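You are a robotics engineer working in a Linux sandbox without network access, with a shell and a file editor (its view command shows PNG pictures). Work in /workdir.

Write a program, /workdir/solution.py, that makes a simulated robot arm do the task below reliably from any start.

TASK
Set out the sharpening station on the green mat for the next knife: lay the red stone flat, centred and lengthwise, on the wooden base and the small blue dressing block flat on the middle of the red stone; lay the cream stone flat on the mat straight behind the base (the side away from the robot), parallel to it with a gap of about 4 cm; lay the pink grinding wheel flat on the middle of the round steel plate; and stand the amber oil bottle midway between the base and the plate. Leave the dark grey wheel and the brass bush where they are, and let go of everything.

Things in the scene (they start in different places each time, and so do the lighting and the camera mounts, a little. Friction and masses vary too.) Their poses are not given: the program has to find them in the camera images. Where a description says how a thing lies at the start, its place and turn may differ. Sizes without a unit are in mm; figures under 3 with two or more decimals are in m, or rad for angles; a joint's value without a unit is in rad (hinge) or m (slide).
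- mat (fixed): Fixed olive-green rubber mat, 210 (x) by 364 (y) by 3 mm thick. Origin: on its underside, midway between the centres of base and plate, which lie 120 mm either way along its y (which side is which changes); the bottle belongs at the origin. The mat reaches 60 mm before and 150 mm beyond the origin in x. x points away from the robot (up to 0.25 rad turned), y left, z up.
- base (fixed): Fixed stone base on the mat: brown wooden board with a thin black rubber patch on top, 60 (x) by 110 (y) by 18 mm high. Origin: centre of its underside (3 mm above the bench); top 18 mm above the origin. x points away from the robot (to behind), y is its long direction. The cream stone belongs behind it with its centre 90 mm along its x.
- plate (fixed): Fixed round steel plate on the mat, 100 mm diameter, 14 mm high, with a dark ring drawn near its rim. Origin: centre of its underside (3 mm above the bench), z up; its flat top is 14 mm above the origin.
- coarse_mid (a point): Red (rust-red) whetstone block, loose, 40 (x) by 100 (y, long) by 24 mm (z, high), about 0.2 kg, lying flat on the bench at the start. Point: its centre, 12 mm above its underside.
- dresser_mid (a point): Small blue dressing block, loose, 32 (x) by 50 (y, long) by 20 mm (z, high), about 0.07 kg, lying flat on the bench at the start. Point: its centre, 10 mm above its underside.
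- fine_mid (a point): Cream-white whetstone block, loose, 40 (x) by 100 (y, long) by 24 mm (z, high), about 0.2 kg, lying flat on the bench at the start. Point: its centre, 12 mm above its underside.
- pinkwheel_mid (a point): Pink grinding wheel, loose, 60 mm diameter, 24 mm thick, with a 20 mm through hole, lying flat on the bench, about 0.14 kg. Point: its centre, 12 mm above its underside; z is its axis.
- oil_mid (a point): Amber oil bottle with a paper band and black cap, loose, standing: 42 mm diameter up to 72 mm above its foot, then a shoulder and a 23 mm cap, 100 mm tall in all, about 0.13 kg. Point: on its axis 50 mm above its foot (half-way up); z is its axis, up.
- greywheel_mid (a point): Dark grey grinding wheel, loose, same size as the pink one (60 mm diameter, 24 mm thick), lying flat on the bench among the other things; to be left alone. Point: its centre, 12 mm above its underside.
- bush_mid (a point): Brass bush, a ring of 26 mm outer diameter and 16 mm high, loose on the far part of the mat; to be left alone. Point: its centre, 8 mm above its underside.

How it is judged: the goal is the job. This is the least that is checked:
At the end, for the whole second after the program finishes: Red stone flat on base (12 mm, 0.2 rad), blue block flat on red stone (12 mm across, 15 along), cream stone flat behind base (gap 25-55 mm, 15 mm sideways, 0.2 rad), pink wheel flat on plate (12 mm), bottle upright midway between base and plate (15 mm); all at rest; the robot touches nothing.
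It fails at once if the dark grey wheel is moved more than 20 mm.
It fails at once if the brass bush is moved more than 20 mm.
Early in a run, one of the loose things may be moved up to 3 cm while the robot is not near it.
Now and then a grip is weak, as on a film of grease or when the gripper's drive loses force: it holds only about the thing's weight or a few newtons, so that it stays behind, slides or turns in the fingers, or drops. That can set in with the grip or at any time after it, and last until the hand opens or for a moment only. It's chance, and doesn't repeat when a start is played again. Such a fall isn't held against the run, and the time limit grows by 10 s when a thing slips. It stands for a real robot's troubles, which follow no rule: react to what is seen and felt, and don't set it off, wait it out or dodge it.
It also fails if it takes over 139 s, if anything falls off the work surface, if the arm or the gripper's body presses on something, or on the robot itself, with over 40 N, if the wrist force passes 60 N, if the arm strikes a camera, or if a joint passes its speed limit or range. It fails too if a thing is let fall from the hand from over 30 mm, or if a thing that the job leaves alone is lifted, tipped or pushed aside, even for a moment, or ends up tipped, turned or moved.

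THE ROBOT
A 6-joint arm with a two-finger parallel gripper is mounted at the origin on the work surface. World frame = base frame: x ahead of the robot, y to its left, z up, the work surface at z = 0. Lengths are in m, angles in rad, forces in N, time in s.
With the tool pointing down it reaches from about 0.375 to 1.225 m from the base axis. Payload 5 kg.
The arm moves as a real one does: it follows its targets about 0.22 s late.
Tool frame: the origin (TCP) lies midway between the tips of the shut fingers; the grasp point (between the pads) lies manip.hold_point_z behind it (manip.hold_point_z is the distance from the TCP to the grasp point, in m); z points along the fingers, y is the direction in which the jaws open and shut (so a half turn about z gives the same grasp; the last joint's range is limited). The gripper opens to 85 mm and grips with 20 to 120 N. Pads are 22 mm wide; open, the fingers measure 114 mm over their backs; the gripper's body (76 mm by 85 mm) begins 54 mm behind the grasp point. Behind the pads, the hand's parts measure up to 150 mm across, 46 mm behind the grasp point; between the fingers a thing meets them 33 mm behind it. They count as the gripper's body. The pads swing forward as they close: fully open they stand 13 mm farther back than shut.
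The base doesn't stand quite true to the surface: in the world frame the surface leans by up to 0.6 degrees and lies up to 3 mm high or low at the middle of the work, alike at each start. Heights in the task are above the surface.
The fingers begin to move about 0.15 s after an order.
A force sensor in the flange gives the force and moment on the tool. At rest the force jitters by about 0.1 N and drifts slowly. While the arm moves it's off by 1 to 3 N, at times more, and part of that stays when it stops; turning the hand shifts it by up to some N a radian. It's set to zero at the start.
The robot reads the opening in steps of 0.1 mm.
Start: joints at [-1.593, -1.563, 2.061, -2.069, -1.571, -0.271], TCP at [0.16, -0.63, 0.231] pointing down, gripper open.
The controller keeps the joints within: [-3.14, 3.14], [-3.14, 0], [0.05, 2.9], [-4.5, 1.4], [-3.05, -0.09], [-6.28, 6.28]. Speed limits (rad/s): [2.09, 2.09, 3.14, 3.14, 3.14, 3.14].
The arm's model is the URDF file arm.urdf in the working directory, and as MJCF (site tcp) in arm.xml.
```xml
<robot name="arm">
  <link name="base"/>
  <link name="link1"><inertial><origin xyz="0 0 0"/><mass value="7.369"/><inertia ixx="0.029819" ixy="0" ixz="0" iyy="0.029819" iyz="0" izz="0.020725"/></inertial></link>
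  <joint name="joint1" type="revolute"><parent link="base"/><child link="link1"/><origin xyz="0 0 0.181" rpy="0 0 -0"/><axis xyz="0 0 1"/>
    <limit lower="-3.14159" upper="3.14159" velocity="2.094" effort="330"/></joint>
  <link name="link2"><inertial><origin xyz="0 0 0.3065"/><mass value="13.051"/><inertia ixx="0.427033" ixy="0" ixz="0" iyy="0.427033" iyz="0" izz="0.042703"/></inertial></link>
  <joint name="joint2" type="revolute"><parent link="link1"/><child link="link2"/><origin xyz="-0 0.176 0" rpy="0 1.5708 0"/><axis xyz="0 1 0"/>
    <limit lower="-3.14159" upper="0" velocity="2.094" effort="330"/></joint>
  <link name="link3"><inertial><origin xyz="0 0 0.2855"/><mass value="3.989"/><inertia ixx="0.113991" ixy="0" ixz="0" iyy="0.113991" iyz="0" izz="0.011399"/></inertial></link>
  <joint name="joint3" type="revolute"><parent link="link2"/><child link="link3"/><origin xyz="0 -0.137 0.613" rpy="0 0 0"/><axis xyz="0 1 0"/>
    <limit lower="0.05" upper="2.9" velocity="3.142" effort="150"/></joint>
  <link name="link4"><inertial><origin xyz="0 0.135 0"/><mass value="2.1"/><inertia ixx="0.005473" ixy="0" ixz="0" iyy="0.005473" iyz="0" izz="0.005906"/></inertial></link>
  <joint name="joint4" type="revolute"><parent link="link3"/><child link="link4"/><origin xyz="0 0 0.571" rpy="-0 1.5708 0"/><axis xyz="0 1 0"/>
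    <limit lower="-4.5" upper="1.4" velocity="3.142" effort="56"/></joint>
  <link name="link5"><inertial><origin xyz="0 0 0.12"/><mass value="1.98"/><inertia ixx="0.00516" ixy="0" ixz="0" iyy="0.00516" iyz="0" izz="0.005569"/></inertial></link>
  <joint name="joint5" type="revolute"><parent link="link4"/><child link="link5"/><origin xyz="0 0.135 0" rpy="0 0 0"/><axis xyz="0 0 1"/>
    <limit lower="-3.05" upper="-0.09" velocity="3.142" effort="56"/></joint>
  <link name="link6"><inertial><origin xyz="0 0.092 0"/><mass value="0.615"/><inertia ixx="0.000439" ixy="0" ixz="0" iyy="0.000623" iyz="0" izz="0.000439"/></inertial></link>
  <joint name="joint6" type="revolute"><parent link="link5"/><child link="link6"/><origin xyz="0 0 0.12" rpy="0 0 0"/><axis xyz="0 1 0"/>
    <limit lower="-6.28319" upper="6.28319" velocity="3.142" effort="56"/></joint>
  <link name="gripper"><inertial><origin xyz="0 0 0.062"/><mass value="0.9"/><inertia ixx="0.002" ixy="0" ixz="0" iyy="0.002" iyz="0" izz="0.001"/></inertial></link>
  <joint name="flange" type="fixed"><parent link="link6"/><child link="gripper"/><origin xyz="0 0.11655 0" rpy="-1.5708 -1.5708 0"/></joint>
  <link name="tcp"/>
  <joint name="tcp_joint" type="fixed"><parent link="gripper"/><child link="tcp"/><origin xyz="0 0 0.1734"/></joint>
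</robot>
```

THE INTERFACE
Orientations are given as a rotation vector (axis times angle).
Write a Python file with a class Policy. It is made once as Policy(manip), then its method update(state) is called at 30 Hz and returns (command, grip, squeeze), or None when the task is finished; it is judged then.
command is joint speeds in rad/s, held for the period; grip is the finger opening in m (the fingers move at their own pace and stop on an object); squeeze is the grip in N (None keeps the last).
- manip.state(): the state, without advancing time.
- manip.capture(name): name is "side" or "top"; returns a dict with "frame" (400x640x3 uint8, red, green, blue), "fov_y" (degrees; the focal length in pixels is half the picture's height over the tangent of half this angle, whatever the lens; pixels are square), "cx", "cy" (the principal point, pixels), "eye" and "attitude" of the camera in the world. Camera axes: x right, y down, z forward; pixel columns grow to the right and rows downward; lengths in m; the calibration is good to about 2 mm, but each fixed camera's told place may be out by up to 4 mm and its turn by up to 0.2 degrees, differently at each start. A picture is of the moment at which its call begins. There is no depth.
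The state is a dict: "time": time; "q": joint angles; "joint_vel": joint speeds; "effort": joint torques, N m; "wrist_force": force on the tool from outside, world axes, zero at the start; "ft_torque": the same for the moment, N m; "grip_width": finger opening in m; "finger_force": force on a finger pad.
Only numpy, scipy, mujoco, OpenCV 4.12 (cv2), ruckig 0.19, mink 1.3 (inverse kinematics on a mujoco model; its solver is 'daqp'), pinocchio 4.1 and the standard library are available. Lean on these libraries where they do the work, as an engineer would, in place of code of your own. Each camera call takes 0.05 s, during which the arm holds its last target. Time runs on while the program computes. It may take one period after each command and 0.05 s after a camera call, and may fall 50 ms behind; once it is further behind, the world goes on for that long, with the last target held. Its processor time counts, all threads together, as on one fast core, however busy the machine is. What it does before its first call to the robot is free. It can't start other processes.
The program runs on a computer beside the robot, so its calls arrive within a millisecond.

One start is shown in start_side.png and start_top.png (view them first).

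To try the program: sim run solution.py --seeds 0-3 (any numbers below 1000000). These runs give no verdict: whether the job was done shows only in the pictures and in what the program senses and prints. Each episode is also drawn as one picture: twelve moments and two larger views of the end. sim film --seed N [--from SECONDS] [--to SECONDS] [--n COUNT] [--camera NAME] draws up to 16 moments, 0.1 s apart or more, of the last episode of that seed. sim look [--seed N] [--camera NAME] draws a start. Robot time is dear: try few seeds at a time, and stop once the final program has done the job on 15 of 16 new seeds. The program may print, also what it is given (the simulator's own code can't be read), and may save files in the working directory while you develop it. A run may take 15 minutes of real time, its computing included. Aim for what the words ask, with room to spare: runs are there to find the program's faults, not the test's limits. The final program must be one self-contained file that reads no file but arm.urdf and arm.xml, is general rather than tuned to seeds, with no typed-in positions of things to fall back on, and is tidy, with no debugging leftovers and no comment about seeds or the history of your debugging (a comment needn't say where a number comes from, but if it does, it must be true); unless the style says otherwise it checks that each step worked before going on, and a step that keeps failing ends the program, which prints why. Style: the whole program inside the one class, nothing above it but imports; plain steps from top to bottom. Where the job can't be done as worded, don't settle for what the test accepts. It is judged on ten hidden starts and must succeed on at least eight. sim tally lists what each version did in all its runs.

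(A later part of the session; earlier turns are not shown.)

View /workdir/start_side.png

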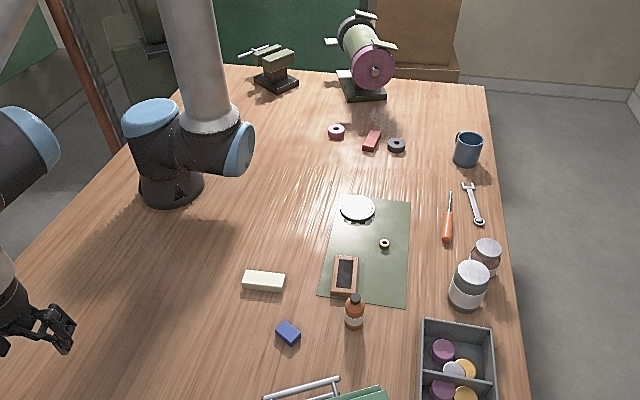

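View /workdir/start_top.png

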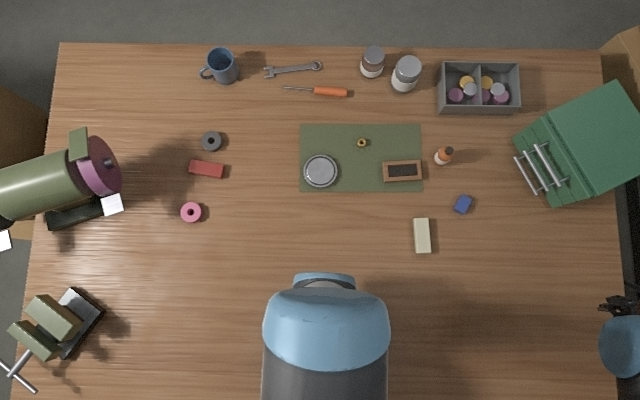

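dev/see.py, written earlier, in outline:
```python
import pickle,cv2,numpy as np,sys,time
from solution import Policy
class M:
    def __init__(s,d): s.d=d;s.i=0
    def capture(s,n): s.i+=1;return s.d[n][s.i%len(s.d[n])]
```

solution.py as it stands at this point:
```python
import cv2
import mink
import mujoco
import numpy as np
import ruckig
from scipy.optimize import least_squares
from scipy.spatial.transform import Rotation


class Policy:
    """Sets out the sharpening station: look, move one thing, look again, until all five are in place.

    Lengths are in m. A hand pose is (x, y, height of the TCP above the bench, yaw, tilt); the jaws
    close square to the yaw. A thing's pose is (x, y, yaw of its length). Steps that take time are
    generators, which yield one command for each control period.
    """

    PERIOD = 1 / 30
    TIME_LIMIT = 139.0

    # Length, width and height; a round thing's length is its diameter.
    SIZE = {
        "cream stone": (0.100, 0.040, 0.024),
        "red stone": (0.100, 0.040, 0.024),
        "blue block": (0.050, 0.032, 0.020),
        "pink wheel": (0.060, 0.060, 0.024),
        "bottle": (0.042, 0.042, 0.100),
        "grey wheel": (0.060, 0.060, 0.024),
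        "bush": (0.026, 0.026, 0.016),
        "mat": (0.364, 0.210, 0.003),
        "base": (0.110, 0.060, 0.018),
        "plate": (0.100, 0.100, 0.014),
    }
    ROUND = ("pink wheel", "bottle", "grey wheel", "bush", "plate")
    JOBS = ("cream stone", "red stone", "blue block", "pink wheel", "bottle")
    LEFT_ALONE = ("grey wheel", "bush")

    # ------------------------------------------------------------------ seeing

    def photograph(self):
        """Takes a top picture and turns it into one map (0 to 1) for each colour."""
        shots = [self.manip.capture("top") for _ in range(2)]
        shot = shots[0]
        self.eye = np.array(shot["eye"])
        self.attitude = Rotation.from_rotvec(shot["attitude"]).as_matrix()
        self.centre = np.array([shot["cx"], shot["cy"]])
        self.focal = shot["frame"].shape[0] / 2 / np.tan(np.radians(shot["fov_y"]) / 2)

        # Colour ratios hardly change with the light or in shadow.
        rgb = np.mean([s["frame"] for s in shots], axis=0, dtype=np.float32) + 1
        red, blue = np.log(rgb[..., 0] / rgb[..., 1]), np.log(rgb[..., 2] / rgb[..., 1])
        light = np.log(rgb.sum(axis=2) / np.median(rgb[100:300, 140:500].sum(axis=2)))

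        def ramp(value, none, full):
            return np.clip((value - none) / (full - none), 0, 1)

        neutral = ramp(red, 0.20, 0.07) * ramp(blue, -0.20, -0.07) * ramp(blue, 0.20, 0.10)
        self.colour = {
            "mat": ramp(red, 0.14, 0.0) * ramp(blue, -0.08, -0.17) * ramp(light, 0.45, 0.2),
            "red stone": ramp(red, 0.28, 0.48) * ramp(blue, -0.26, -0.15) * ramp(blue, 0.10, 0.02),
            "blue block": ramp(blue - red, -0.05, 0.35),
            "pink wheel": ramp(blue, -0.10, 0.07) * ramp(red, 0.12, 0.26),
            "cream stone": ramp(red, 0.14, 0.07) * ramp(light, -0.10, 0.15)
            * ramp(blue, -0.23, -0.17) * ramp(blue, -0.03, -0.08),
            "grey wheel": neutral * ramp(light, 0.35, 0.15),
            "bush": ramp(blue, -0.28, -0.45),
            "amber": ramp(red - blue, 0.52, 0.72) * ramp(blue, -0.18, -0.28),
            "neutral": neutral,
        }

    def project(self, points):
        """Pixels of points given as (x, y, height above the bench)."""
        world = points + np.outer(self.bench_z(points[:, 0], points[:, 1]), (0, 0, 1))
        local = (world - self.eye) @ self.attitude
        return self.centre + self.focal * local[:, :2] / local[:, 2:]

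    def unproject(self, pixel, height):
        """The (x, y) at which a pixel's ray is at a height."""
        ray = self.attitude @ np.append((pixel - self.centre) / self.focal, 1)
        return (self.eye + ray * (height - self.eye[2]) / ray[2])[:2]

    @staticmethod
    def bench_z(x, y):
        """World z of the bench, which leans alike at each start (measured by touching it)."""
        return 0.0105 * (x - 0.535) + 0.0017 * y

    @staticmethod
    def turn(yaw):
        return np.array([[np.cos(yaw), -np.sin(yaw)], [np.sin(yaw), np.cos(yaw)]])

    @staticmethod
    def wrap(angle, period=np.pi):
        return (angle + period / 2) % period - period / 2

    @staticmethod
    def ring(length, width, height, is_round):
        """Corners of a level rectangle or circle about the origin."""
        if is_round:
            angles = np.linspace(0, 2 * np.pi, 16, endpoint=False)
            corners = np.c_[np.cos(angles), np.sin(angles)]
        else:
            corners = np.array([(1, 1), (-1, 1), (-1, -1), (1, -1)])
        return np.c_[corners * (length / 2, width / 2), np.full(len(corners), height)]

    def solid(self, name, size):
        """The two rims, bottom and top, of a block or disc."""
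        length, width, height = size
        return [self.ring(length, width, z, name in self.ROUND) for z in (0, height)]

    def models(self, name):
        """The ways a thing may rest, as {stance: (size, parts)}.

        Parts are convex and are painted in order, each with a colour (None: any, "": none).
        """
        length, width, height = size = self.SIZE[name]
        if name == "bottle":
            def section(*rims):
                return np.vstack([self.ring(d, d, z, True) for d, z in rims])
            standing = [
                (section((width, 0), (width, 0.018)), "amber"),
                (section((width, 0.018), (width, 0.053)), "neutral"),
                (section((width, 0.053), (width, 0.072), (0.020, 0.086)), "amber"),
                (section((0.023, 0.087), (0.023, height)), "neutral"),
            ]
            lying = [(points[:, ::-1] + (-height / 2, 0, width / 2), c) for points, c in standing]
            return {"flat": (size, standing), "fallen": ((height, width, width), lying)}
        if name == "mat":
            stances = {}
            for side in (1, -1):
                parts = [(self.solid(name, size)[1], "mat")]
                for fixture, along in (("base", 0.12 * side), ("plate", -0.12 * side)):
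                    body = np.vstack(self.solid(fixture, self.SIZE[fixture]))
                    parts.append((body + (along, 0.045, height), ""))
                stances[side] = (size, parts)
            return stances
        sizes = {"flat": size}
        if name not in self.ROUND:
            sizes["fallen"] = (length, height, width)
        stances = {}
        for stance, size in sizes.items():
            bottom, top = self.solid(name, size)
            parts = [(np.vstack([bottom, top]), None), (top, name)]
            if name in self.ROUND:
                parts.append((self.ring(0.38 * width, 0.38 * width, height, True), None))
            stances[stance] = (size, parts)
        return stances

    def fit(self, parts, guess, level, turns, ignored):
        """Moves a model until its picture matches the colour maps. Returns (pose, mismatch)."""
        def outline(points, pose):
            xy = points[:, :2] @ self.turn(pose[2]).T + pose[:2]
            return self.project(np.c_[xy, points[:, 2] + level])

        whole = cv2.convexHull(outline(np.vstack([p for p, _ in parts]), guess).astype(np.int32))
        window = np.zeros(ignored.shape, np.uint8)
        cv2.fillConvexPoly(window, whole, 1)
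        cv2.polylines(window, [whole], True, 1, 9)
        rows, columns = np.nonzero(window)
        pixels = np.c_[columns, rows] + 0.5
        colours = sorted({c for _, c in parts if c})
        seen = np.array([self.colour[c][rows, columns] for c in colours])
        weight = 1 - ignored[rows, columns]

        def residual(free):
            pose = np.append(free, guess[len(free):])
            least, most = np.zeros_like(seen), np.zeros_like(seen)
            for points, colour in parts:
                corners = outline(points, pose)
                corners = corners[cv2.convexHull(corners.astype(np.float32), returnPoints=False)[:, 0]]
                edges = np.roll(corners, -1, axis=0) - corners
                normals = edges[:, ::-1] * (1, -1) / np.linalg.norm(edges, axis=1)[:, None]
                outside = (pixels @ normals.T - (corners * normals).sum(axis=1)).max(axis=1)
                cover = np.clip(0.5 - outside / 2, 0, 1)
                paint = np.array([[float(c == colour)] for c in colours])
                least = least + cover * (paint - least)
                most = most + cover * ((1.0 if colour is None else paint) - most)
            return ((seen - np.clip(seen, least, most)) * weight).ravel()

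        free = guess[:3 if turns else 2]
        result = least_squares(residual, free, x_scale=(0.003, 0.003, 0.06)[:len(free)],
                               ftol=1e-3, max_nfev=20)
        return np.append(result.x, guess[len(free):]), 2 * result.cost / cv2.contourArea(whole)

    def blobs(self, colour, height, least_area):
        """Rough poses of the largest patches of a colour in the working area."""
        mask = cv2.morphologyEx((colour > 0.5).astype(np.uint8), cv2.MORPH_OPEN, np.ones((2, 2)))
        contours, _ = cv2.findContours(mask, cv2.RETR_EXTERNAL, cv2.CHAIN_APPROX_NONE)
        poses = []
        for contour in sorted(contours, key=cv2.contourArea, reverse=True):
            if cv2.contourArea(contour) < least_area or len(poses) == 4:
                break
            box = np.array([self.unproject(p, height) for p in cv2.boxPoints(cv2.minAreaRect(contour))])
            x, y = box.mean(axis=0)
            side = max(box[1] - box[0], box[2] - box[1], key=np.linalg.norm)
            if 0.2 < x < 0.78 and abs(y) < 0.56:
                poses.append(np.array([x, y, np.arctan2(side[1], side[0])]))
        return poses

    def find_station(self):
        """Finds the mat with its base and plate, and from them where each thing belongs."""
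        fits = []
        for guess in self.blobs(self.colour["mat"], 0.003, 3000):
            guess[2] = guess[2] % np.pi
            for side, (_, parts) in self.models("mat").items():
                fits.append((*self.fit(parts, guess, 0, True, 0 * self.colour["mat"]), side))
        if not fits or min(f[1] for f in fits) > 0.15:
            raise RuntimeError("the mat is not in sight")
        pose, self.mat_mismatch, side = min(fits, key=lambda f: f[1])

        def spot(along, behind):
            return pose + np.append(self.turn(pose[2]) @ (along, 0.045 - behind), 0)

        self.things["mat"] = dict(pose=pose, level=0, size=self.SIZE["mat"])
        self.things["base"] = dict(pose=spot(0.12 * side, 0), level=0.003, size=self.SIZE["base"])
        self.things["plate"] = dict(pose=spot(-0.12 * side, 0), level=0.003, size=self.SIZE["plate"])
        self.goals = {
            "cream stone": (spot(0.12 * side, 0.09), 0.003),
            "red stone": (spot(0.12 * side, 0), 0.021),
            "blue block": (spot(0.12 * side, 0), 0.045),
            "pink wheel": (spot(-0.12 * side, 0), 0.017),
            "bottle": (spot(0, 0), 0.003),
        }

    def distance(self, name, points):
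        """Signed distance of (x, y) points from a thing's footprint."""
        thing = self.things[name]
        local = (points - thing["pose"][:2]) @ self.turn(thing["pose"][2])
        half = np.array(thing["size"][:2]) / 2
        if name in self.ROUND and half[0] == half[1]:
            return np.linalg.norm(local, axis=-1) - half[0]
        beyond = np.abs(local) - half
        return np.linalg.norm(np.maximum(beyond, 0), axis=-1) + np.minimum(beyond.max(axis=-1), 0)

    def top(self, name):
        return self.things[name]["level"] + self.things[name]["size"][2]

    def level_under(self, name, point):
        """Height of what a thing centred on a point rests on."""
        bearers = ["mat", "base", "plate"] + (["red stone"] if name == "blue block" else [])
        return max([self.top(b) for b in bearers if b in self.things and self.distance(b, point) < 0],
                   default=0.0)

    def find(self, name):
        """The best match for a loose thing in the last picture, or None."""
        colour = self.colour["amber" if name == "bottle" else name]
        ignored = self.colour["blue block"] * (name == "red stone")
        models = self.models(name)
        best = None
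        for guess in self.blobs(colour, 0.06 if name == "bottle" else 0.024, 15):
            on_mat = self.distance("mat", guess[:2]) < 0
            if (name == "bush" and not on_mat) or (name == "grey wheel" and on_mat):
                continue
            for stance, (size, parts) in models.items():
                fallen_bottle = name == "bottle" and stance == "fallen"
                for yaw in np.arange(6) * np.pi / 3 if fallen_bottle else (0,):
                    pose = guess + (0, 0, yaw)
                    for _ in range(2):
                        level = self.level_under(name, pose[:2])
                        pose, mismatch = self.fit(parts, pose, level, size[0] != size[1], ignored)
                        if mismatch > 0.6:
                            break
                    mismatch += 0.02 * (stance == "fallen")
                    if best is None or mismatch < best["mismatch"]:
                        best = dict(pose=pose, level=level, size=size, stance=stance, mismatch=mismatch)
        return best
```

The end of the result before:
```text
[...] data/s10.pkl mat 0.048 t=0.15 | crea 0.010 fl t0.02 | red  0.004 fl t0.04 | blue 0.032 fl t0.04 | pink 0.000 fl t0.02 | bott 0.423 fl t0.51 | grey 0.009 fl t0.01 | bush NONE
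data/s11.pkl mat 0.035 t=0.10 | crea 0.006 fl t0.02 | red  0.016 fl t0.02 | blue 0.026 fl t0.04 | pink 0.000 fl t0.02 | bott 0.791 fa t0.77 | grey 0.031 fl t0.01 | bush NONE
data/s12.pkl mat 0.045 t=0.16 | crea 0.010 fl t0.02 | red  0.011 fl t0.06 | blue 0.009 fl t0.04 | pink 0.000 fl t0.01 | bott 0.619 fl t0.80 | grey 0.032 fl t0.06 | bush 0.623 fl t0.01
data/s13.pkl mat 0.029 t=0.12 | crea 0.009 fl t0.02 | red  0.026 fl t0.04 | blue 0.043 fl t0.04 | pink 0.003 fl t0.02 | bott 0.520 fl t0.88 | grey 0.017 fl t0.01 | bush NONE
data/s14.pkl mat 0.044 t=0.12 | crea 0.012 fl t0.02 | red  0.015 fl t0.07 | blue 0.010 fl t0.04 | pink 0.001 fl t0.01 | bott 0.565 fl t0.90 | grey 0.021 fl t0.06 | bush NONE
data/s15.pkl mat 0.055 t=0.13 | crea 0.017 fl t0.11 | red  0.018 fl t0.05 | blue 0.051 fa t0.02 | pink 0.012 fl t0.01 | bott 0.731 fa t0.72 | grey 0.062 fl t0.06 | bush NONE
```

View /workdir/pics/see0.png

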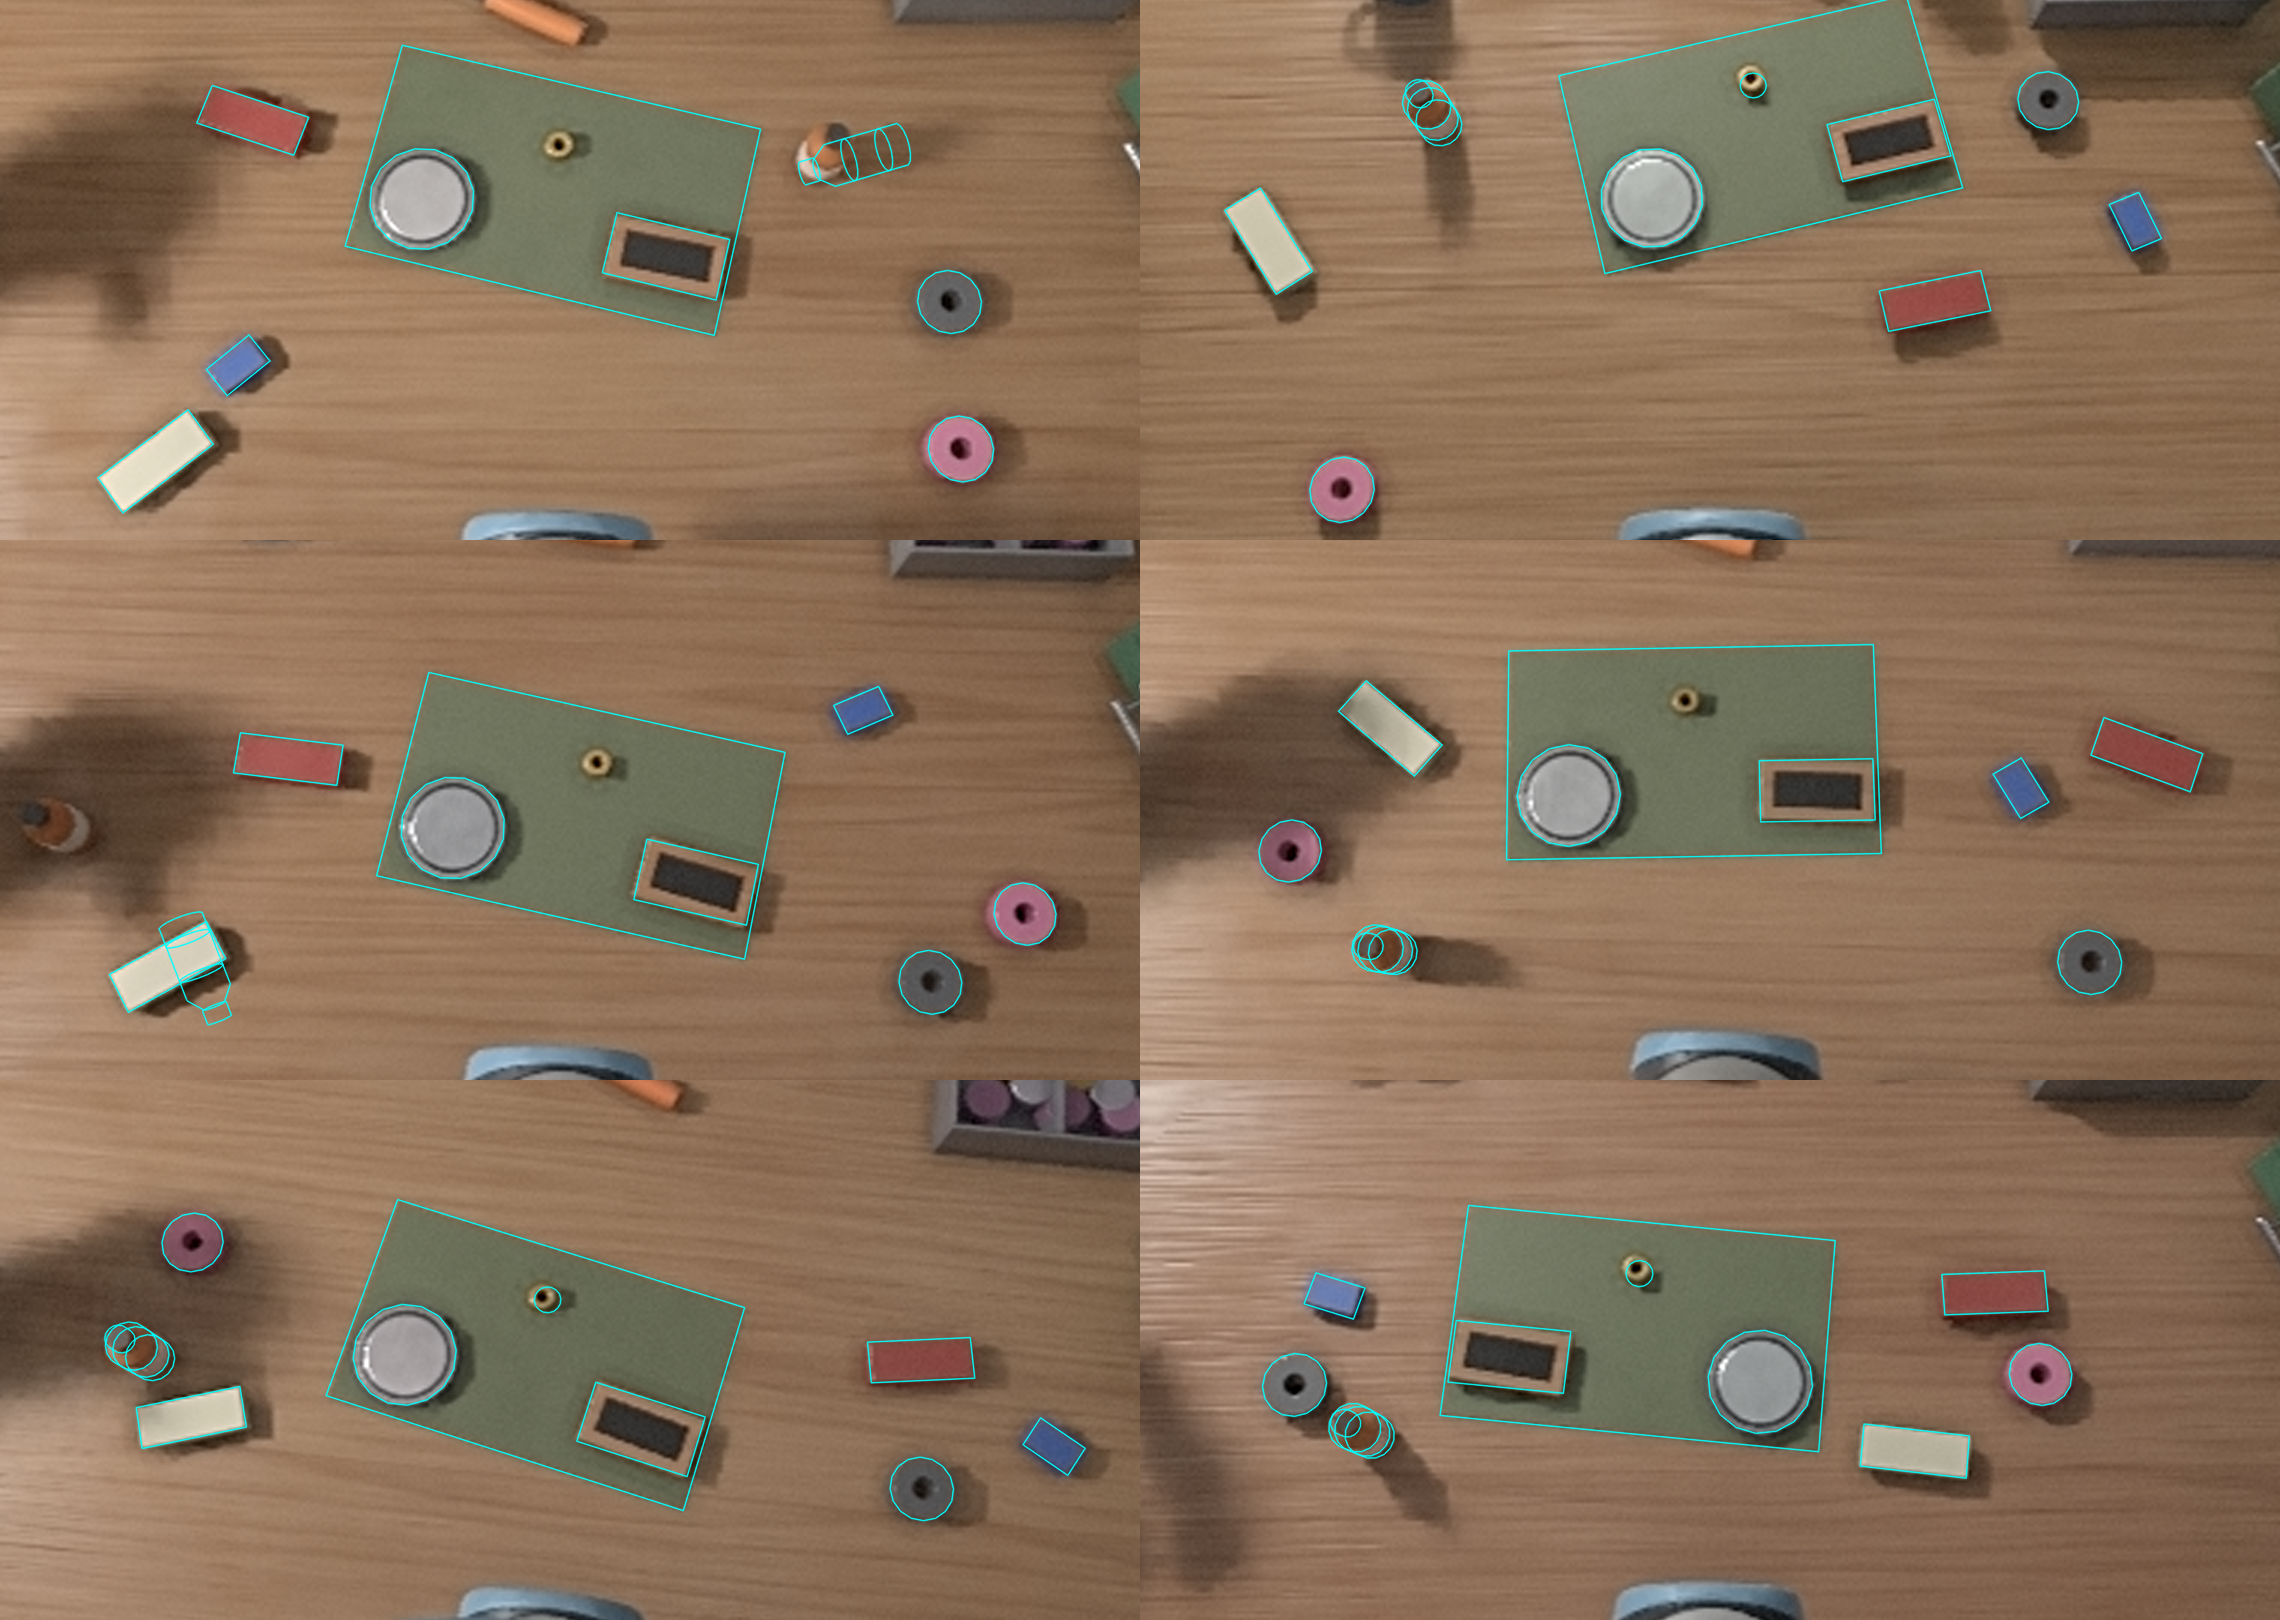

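```bash
cd /workdir; cat > dev/maps.py <<'E'
import sys;sys.path.insert(0,'dev')
from see import *
B={0:(404,160),2:(148,205),5:(203,226),7:(415,253),11:(445,263),15:(417,153)};U={0:(316,158),2:(329,184),5:(295,173),7:(304,185),11:(340,169),15:(318,166)}
rows=[]
for s in B:
    d=pickle.load(open(f'data/s{s}.pkl','rb'));rgb=np.mean([x['frame'] for x in d['top']],0)+1
    a=np.log(rgb[...,0]/rgb[...,1]);b=np.log(rgb[...,2]/rgb[...,1]);r=[]
    for (u,v) in (B[s],U[s]):
        sl=np.s_[v-18:v+18,u-18:u+18]
        r+=[rgb[sl].clip(0,255).astype('u1')[...,::-1]]+[cv2.applyColorMap((np.clip(x[sl],0,1)*255).astype('u1'),cv2.COLORMAP_TURBO) for x in ((a+.1)/.7,(0.1-b)/.7,(a-b))]
    rows.append(np.hstack(r))
    u,v=B[s];print((a-b)[v,u-14:u+14].round(2))
    u,v=U[s];print(' bush',(a-b)[v,u-7:u+7].round(2))
cv2.imwrite('pics/maps.png',cv2.resize(np.vstack(rows),None,fx=6,fy=6,interpolation=0))
E
python dev/maps.py
```

View /workdir/pics/maps.png

```text
[0.59 0.6  0.57 0.55 0.55 0.47 0.28 0.24 0.33 0.62 0.7  0.69 0.74 0.76 0.77 0.77 0.75 0.76 0.78 0.78 0.8  0.87 0.84 0.79 0.78 0.71 0.62 0.61]
 bush [0.26 0.38 0.39 0.37 0.49 0.79 2.86 2.74 4.12 0.56 0.37 0.39 0.56 0.4 ]
[0.54 0.59 0.62 0.51 0.45 0.46 0.44 0.47 0.63 0.87 0.79 0.89 1.06 0.95 1.04 1.02 1.04 1.04 1.01 0.91 0.65 0.37 0.27 0.26 0.29 0.38 0.71 0.75]
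 bush [0.29 0.43 0.36 0.33 0.51 1.26 2.71 3.28 1.05 0.48 0.42 0.45 0.73 0.37]
[0.53 0.56 0.59 0.65 0.47 0.36 0.48 0.42 0.3  0.25 0.24 0.3  0.47 0.92 0.87 0.97 0.98 1.01 0.92 0.82 0.69 0.53 0.39 0.41 0.56 0.62 0.41 0.39]
 bush [0.22 0.31 0.45 0.37 0.35 0.71 1.95 2.74 3.95 0.46 0.32 0.39 0.51 0.29]
[0.48 0.49 0.51 0.5  0.31 0.22 0.22 0.31 0.59 0.67 0.71 0.73 0.67 0.63 0.69 0.61 0.37 0.23 0.15 0.17 0.23 0.37 0.45 0.48 0.49 0.52 0.53 0.5 ]
 bush [0.27 0.42 0.34 0.3  0.46 0.85 3.64 3.45 0.87 0.42 0.39 0.53 0.54 0.32]
[0.62 0.69 0.75 0.7  0.45 0.3  0.25 0.29 0.45 0.72 0.77 0.78 0.78 0.75 0.7  0.69 0.98 0.57 0.34 0.21 0.15 0.18 0.25 0.36 0.42 0.48 0.6  0.65]
 bush [0.3  0.44 0.4  0.37 0.52 1.32 3.85 3.65 0.87 0.44 0.42 0.46 0.57 0.35]
[0.54 0.53 0.51 0.51 0.35 0.25 0.25 0.33 0.7  0.81 0.81 0.87 0.87 0.9  0.86 0.88 0.84 0.86 0.88 0.84 0.89 0.78 0.63 0.54 0.55 0.56 0.57 0.57]
 bush [0.23 0.31 0.47 0.35 0.32 0.58 4.03 3.75 3.75 0.58 0.35 0.4  0.5  0.34]
```

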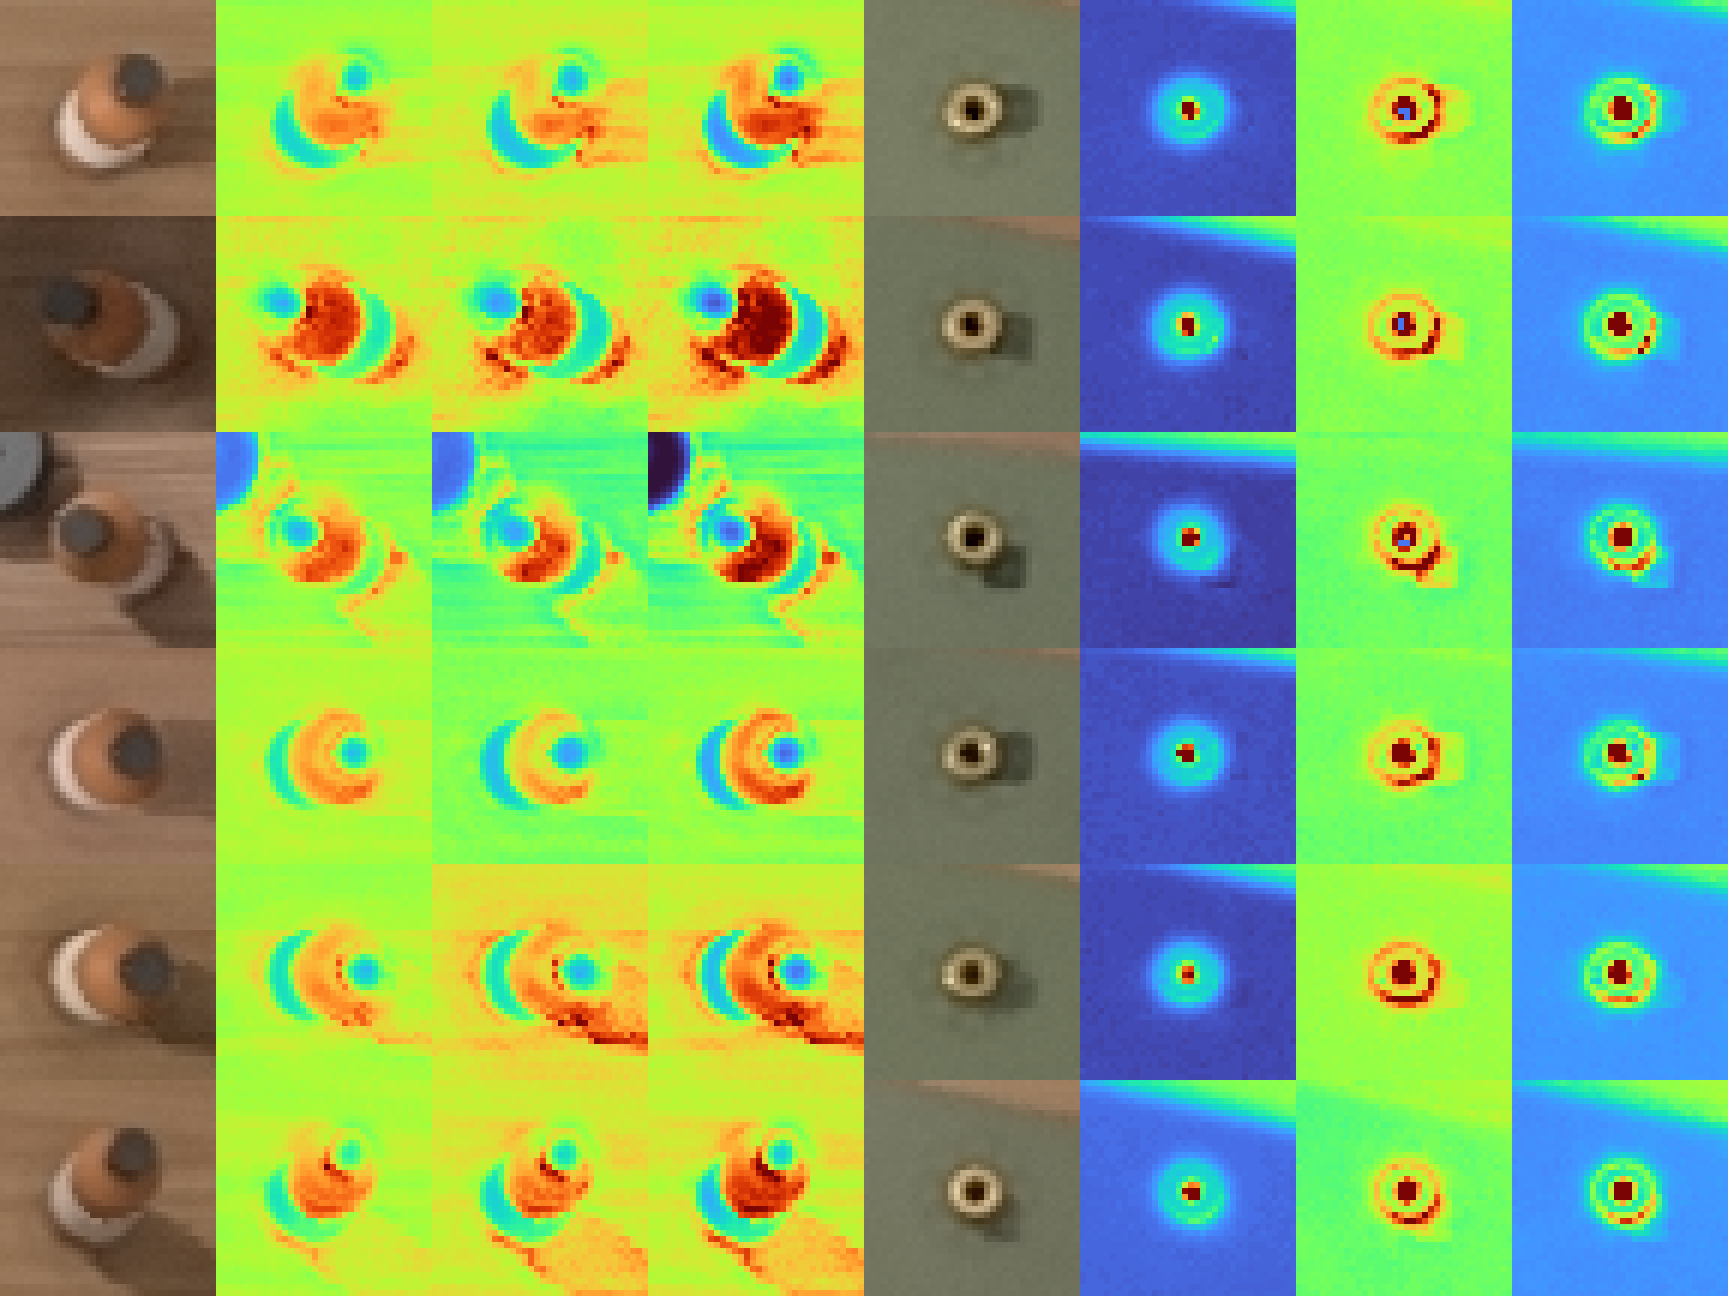

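```bash
cd /workdir; python - <<'E'
s=open('solution.py').read()
s=s.replace('''        # Colour ratios hardly change with the light or in shadow.
        rgb = np.mean([s["frame"] for s in shots], axis=0, dtype=np.float32) + 1
        red, blue = np.log(rgb[..., 0] / rgb[..., 1]), np.log(rgb[..., 2] / rgb[..., 1])
        light = np.log(rgb.sum(axis=2) / np.median(rgb[100:300, 140:500].sum(axis=2)))
''','''        # Colour ratios hardly change with the light or in shadow. The camera blurs colour but not
        # brightness, so the brightness is blurred to match before the ratios are taken.
        rgb = np.mean([s["frame"] for s in shots], axis=0, dtype=np.float32)
        grey = cv2.cvtColor(rgb, cv2.COLOR_RGB2GRAY) + 1
        rgb = np.maximum(rgb + (cv2.GaussianBlur(grey, (0, 0), 1.5) - grey)[..., None], 1)
        red, blue = np.log(rgb[..., 0] / rgb[..., 1]), np.log(rgb[..., 2] / rgb[..., 1])
        light = np.log(grey / np.median(grey[100:300, 140:500]))
''')
s=s.replace('''        neutral = ramp(red, 0.20, 0.07) * ramp(blue, -0.20, -0.07) * ramp(blue, 0.20, 0.10)
''','')
s=s.replace('''neutral * ramp(light, 0.35, 0.15),''','''ramp(red, 0.20, 0.07) * ramp(light, 0.35, 0.15)
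            * ramp(blue, -0.20, -0.07) * ramp(blue, 0.20, 0.10),''')
s=s.replace('ramp(blue, -0.28, -0.45)','ramp(red, 0.02, 0.12)')
s=s.replace('ramp(red - blue, 0.52, 0.72) * ramp(blue, -0.18, -0.28)','ramp(red, 0.25, 0.37) * ramp(blue, -0.16, -0.26)')
s=s.replace('"neutral": neutral,','"neutral": ramp(red, 0.23, 0.13) * ramp(blue, -0.25, -0.17),')
s=s.replace('outside / 2,','outside / 3,')
s=s.replace('cv2.RETR_EXTERNAL','cv2.RETR_LIST')
open('solution.py','w').write(s)
E
export OMP_NUM_THREADS=1 OPENBLAS_NUM_THREADS=1; python dev/see.py data/s{0..15}.pkl
```

View /workdir/pics/see2.png

```text
data/s0.pkl mat 0.030 t=0.10 | crea 0.013 fl t0.02 | red  0.004 fl t0.02 | blue 0.016 fl t0.05 | pink 0.001 fl t0.01 | bott 0.318 fl t0.97 | grey 0.010 fl t0.01 | bush 0.447 fl t0.02
data/s1.pkl mat 0.029 t=0.13 | crea 0.012 fl t0.05 | red  0.008 fl t0.03 | blue 0.012 fl t0.03 | pink 0.001 fl t0.02 | bott 0.219 fl t0.82 | grey 0.008 fl t0.07 | bush 0.423 fl t0.02
data/s2.pkl mat 0.032 t=0.12 | crea 0.014 fl t0.03 | red  0.002 fl t0.03 | blue 0.010 fl t0.02 | pink 0.001 fl t0.01 | bott 0.539 fl t1.09 | grey 0.008 fl t0.03 | bush 0.020 fl t0.03
data/s3.pkl mat 0.024 t=0.12 | crea 0.035 fl t0.03 | red  0.002 fl t0.04 | blue 0.014 fl t0.04 | pink 0.001 fl t0.02 | bott 0.314 fl t1.11 | grey 0.008 fl t0.03 | bush 0.457 fl t0.02
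data/s4.pkl mat 0.036 t=0.12 | crea 0.021 fl t0.02 | red  0.002 fl t0.05 | blue 0.008 fl t0.02 | pink 0.001 fl t0.01 | bott 0.243 fl t1.17 | grey 0.013 fl t0.02 | bush 0.442 fl t0.02
data/s5.pkl mat 0.029 t=0.11 | crea 0.018 fl t0.08 | red  0.002 fl t0.03 | blue 0.014 fl t0.02 | pink 0.003 fl t0.01 | bott 0.305 fl t0.78 | grey 0.003 fl t0.06 | bush 0.420 fl t0.02
data/s6.pkl mat 0.042 t=0.12 | crea 0.009 fl t0.02 | red  0.002 fl t0.04 | blue 0.032 fl t0.05 | pink 0.000 fl t0.02 | bott 0.333 fl t0.91 | grey 0.020 fl t0.01 | bush 0.466 fl t0.02
data/s7.pkl mat 0.038 t=0.12 | crea 0.013 fl t0.02 | red  0.015 fl t0.05 | blue 0.021 fl t0.06 | pink 0.002 fl t0.01 | bott 0.655 fl t1.14 | grey 0.011 fl t0.01 | bush 0.436 fl t0.02
data/s8.pkl mat 0.026 t=0.11 | crea 0.008 fl t0.03 | red  0.005 fl t0.04 | blue 0.009 fl t0.05 | pink 0.000 fl t0.02 | bott 0.286 fl t0.63 | grey 0.015 fl t0.02 | bush 0.444 fl t0.01
data/s9.pkl mat 0.037 t=0.12 | crea 0.028 fl t0.02 | red  0.004 fl t0.05 | blue 0.019 fl t0.04 | pink 0.000 fl t0.02 | bott 0.331 fl t1.05 | grey 0.008 fl t0.01 | bush 0.450 fl t0.01
data/s10.pkl mat 0.043 t=0.10 | crea 0.017 fl t0.02 | red  0.002 fl t0.05 | blue 0.027 fl t0.04 | pink 0.000 fl t0.02 | bott 0.322 fl t0.99 | grey 0.009 fl t0.02 | bush 0.426 fl t0.03
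data/s11.pkl mat 0.030 t=0.11 | crea 0.011 fl t0.03 | red  0.007 fl t0.04 | blue 0.029 fl t0.04 | pink 0.001 fl t0.02 | bott 0.330 fl t1.12 | grey 0.028 fl t0.01 | bush 0.444 fl t0.03
data/s12.pkl mat 0.039 t=0.15 | crea 0.016 fl t0.03 | red  0.005 fl t0.06 | blue 0.013 fl t0.04 | pink 0.001 fl t0.02 | bott 0.416 fl t1.30 | grey 0.023 fl t0.03 | bush 0.422 fl t0.02
data/s13.pkl mat 0.026 t=0.13 | crea 0.016 fl t0.02 | red  0.008 fl t0.03 | blue 0.035 fl t0.04 | pink 0.000 fl t0.02 | bott 0.246 fl t0.78 | grey 0.013 fl t0.04 | bush 0.436 fl t0.02
data/s14.pkl mat 0.039 t=0.13 | crea 0.022 fl t0.02 | red  0.004 fl t0.03 | blue 0.012 fl t0.04 | pink 0.001 fl t0.01 | bott 0.429 fl t1.08 | grey 0.008 fl t0.02 | bush 0.010 fl t0.03
data/s15.pkl mat 0.048 t=0.13 | crea 0.028 fl t0.05 | red  0.011 fl t0.04 | blue 0.044 fa t0.03 | pink 0.008 fl t0.01 | bott 0.364 fl t0.92 | grey 0.051 fl t0.04 | bush 0.452 fl t0.01
```

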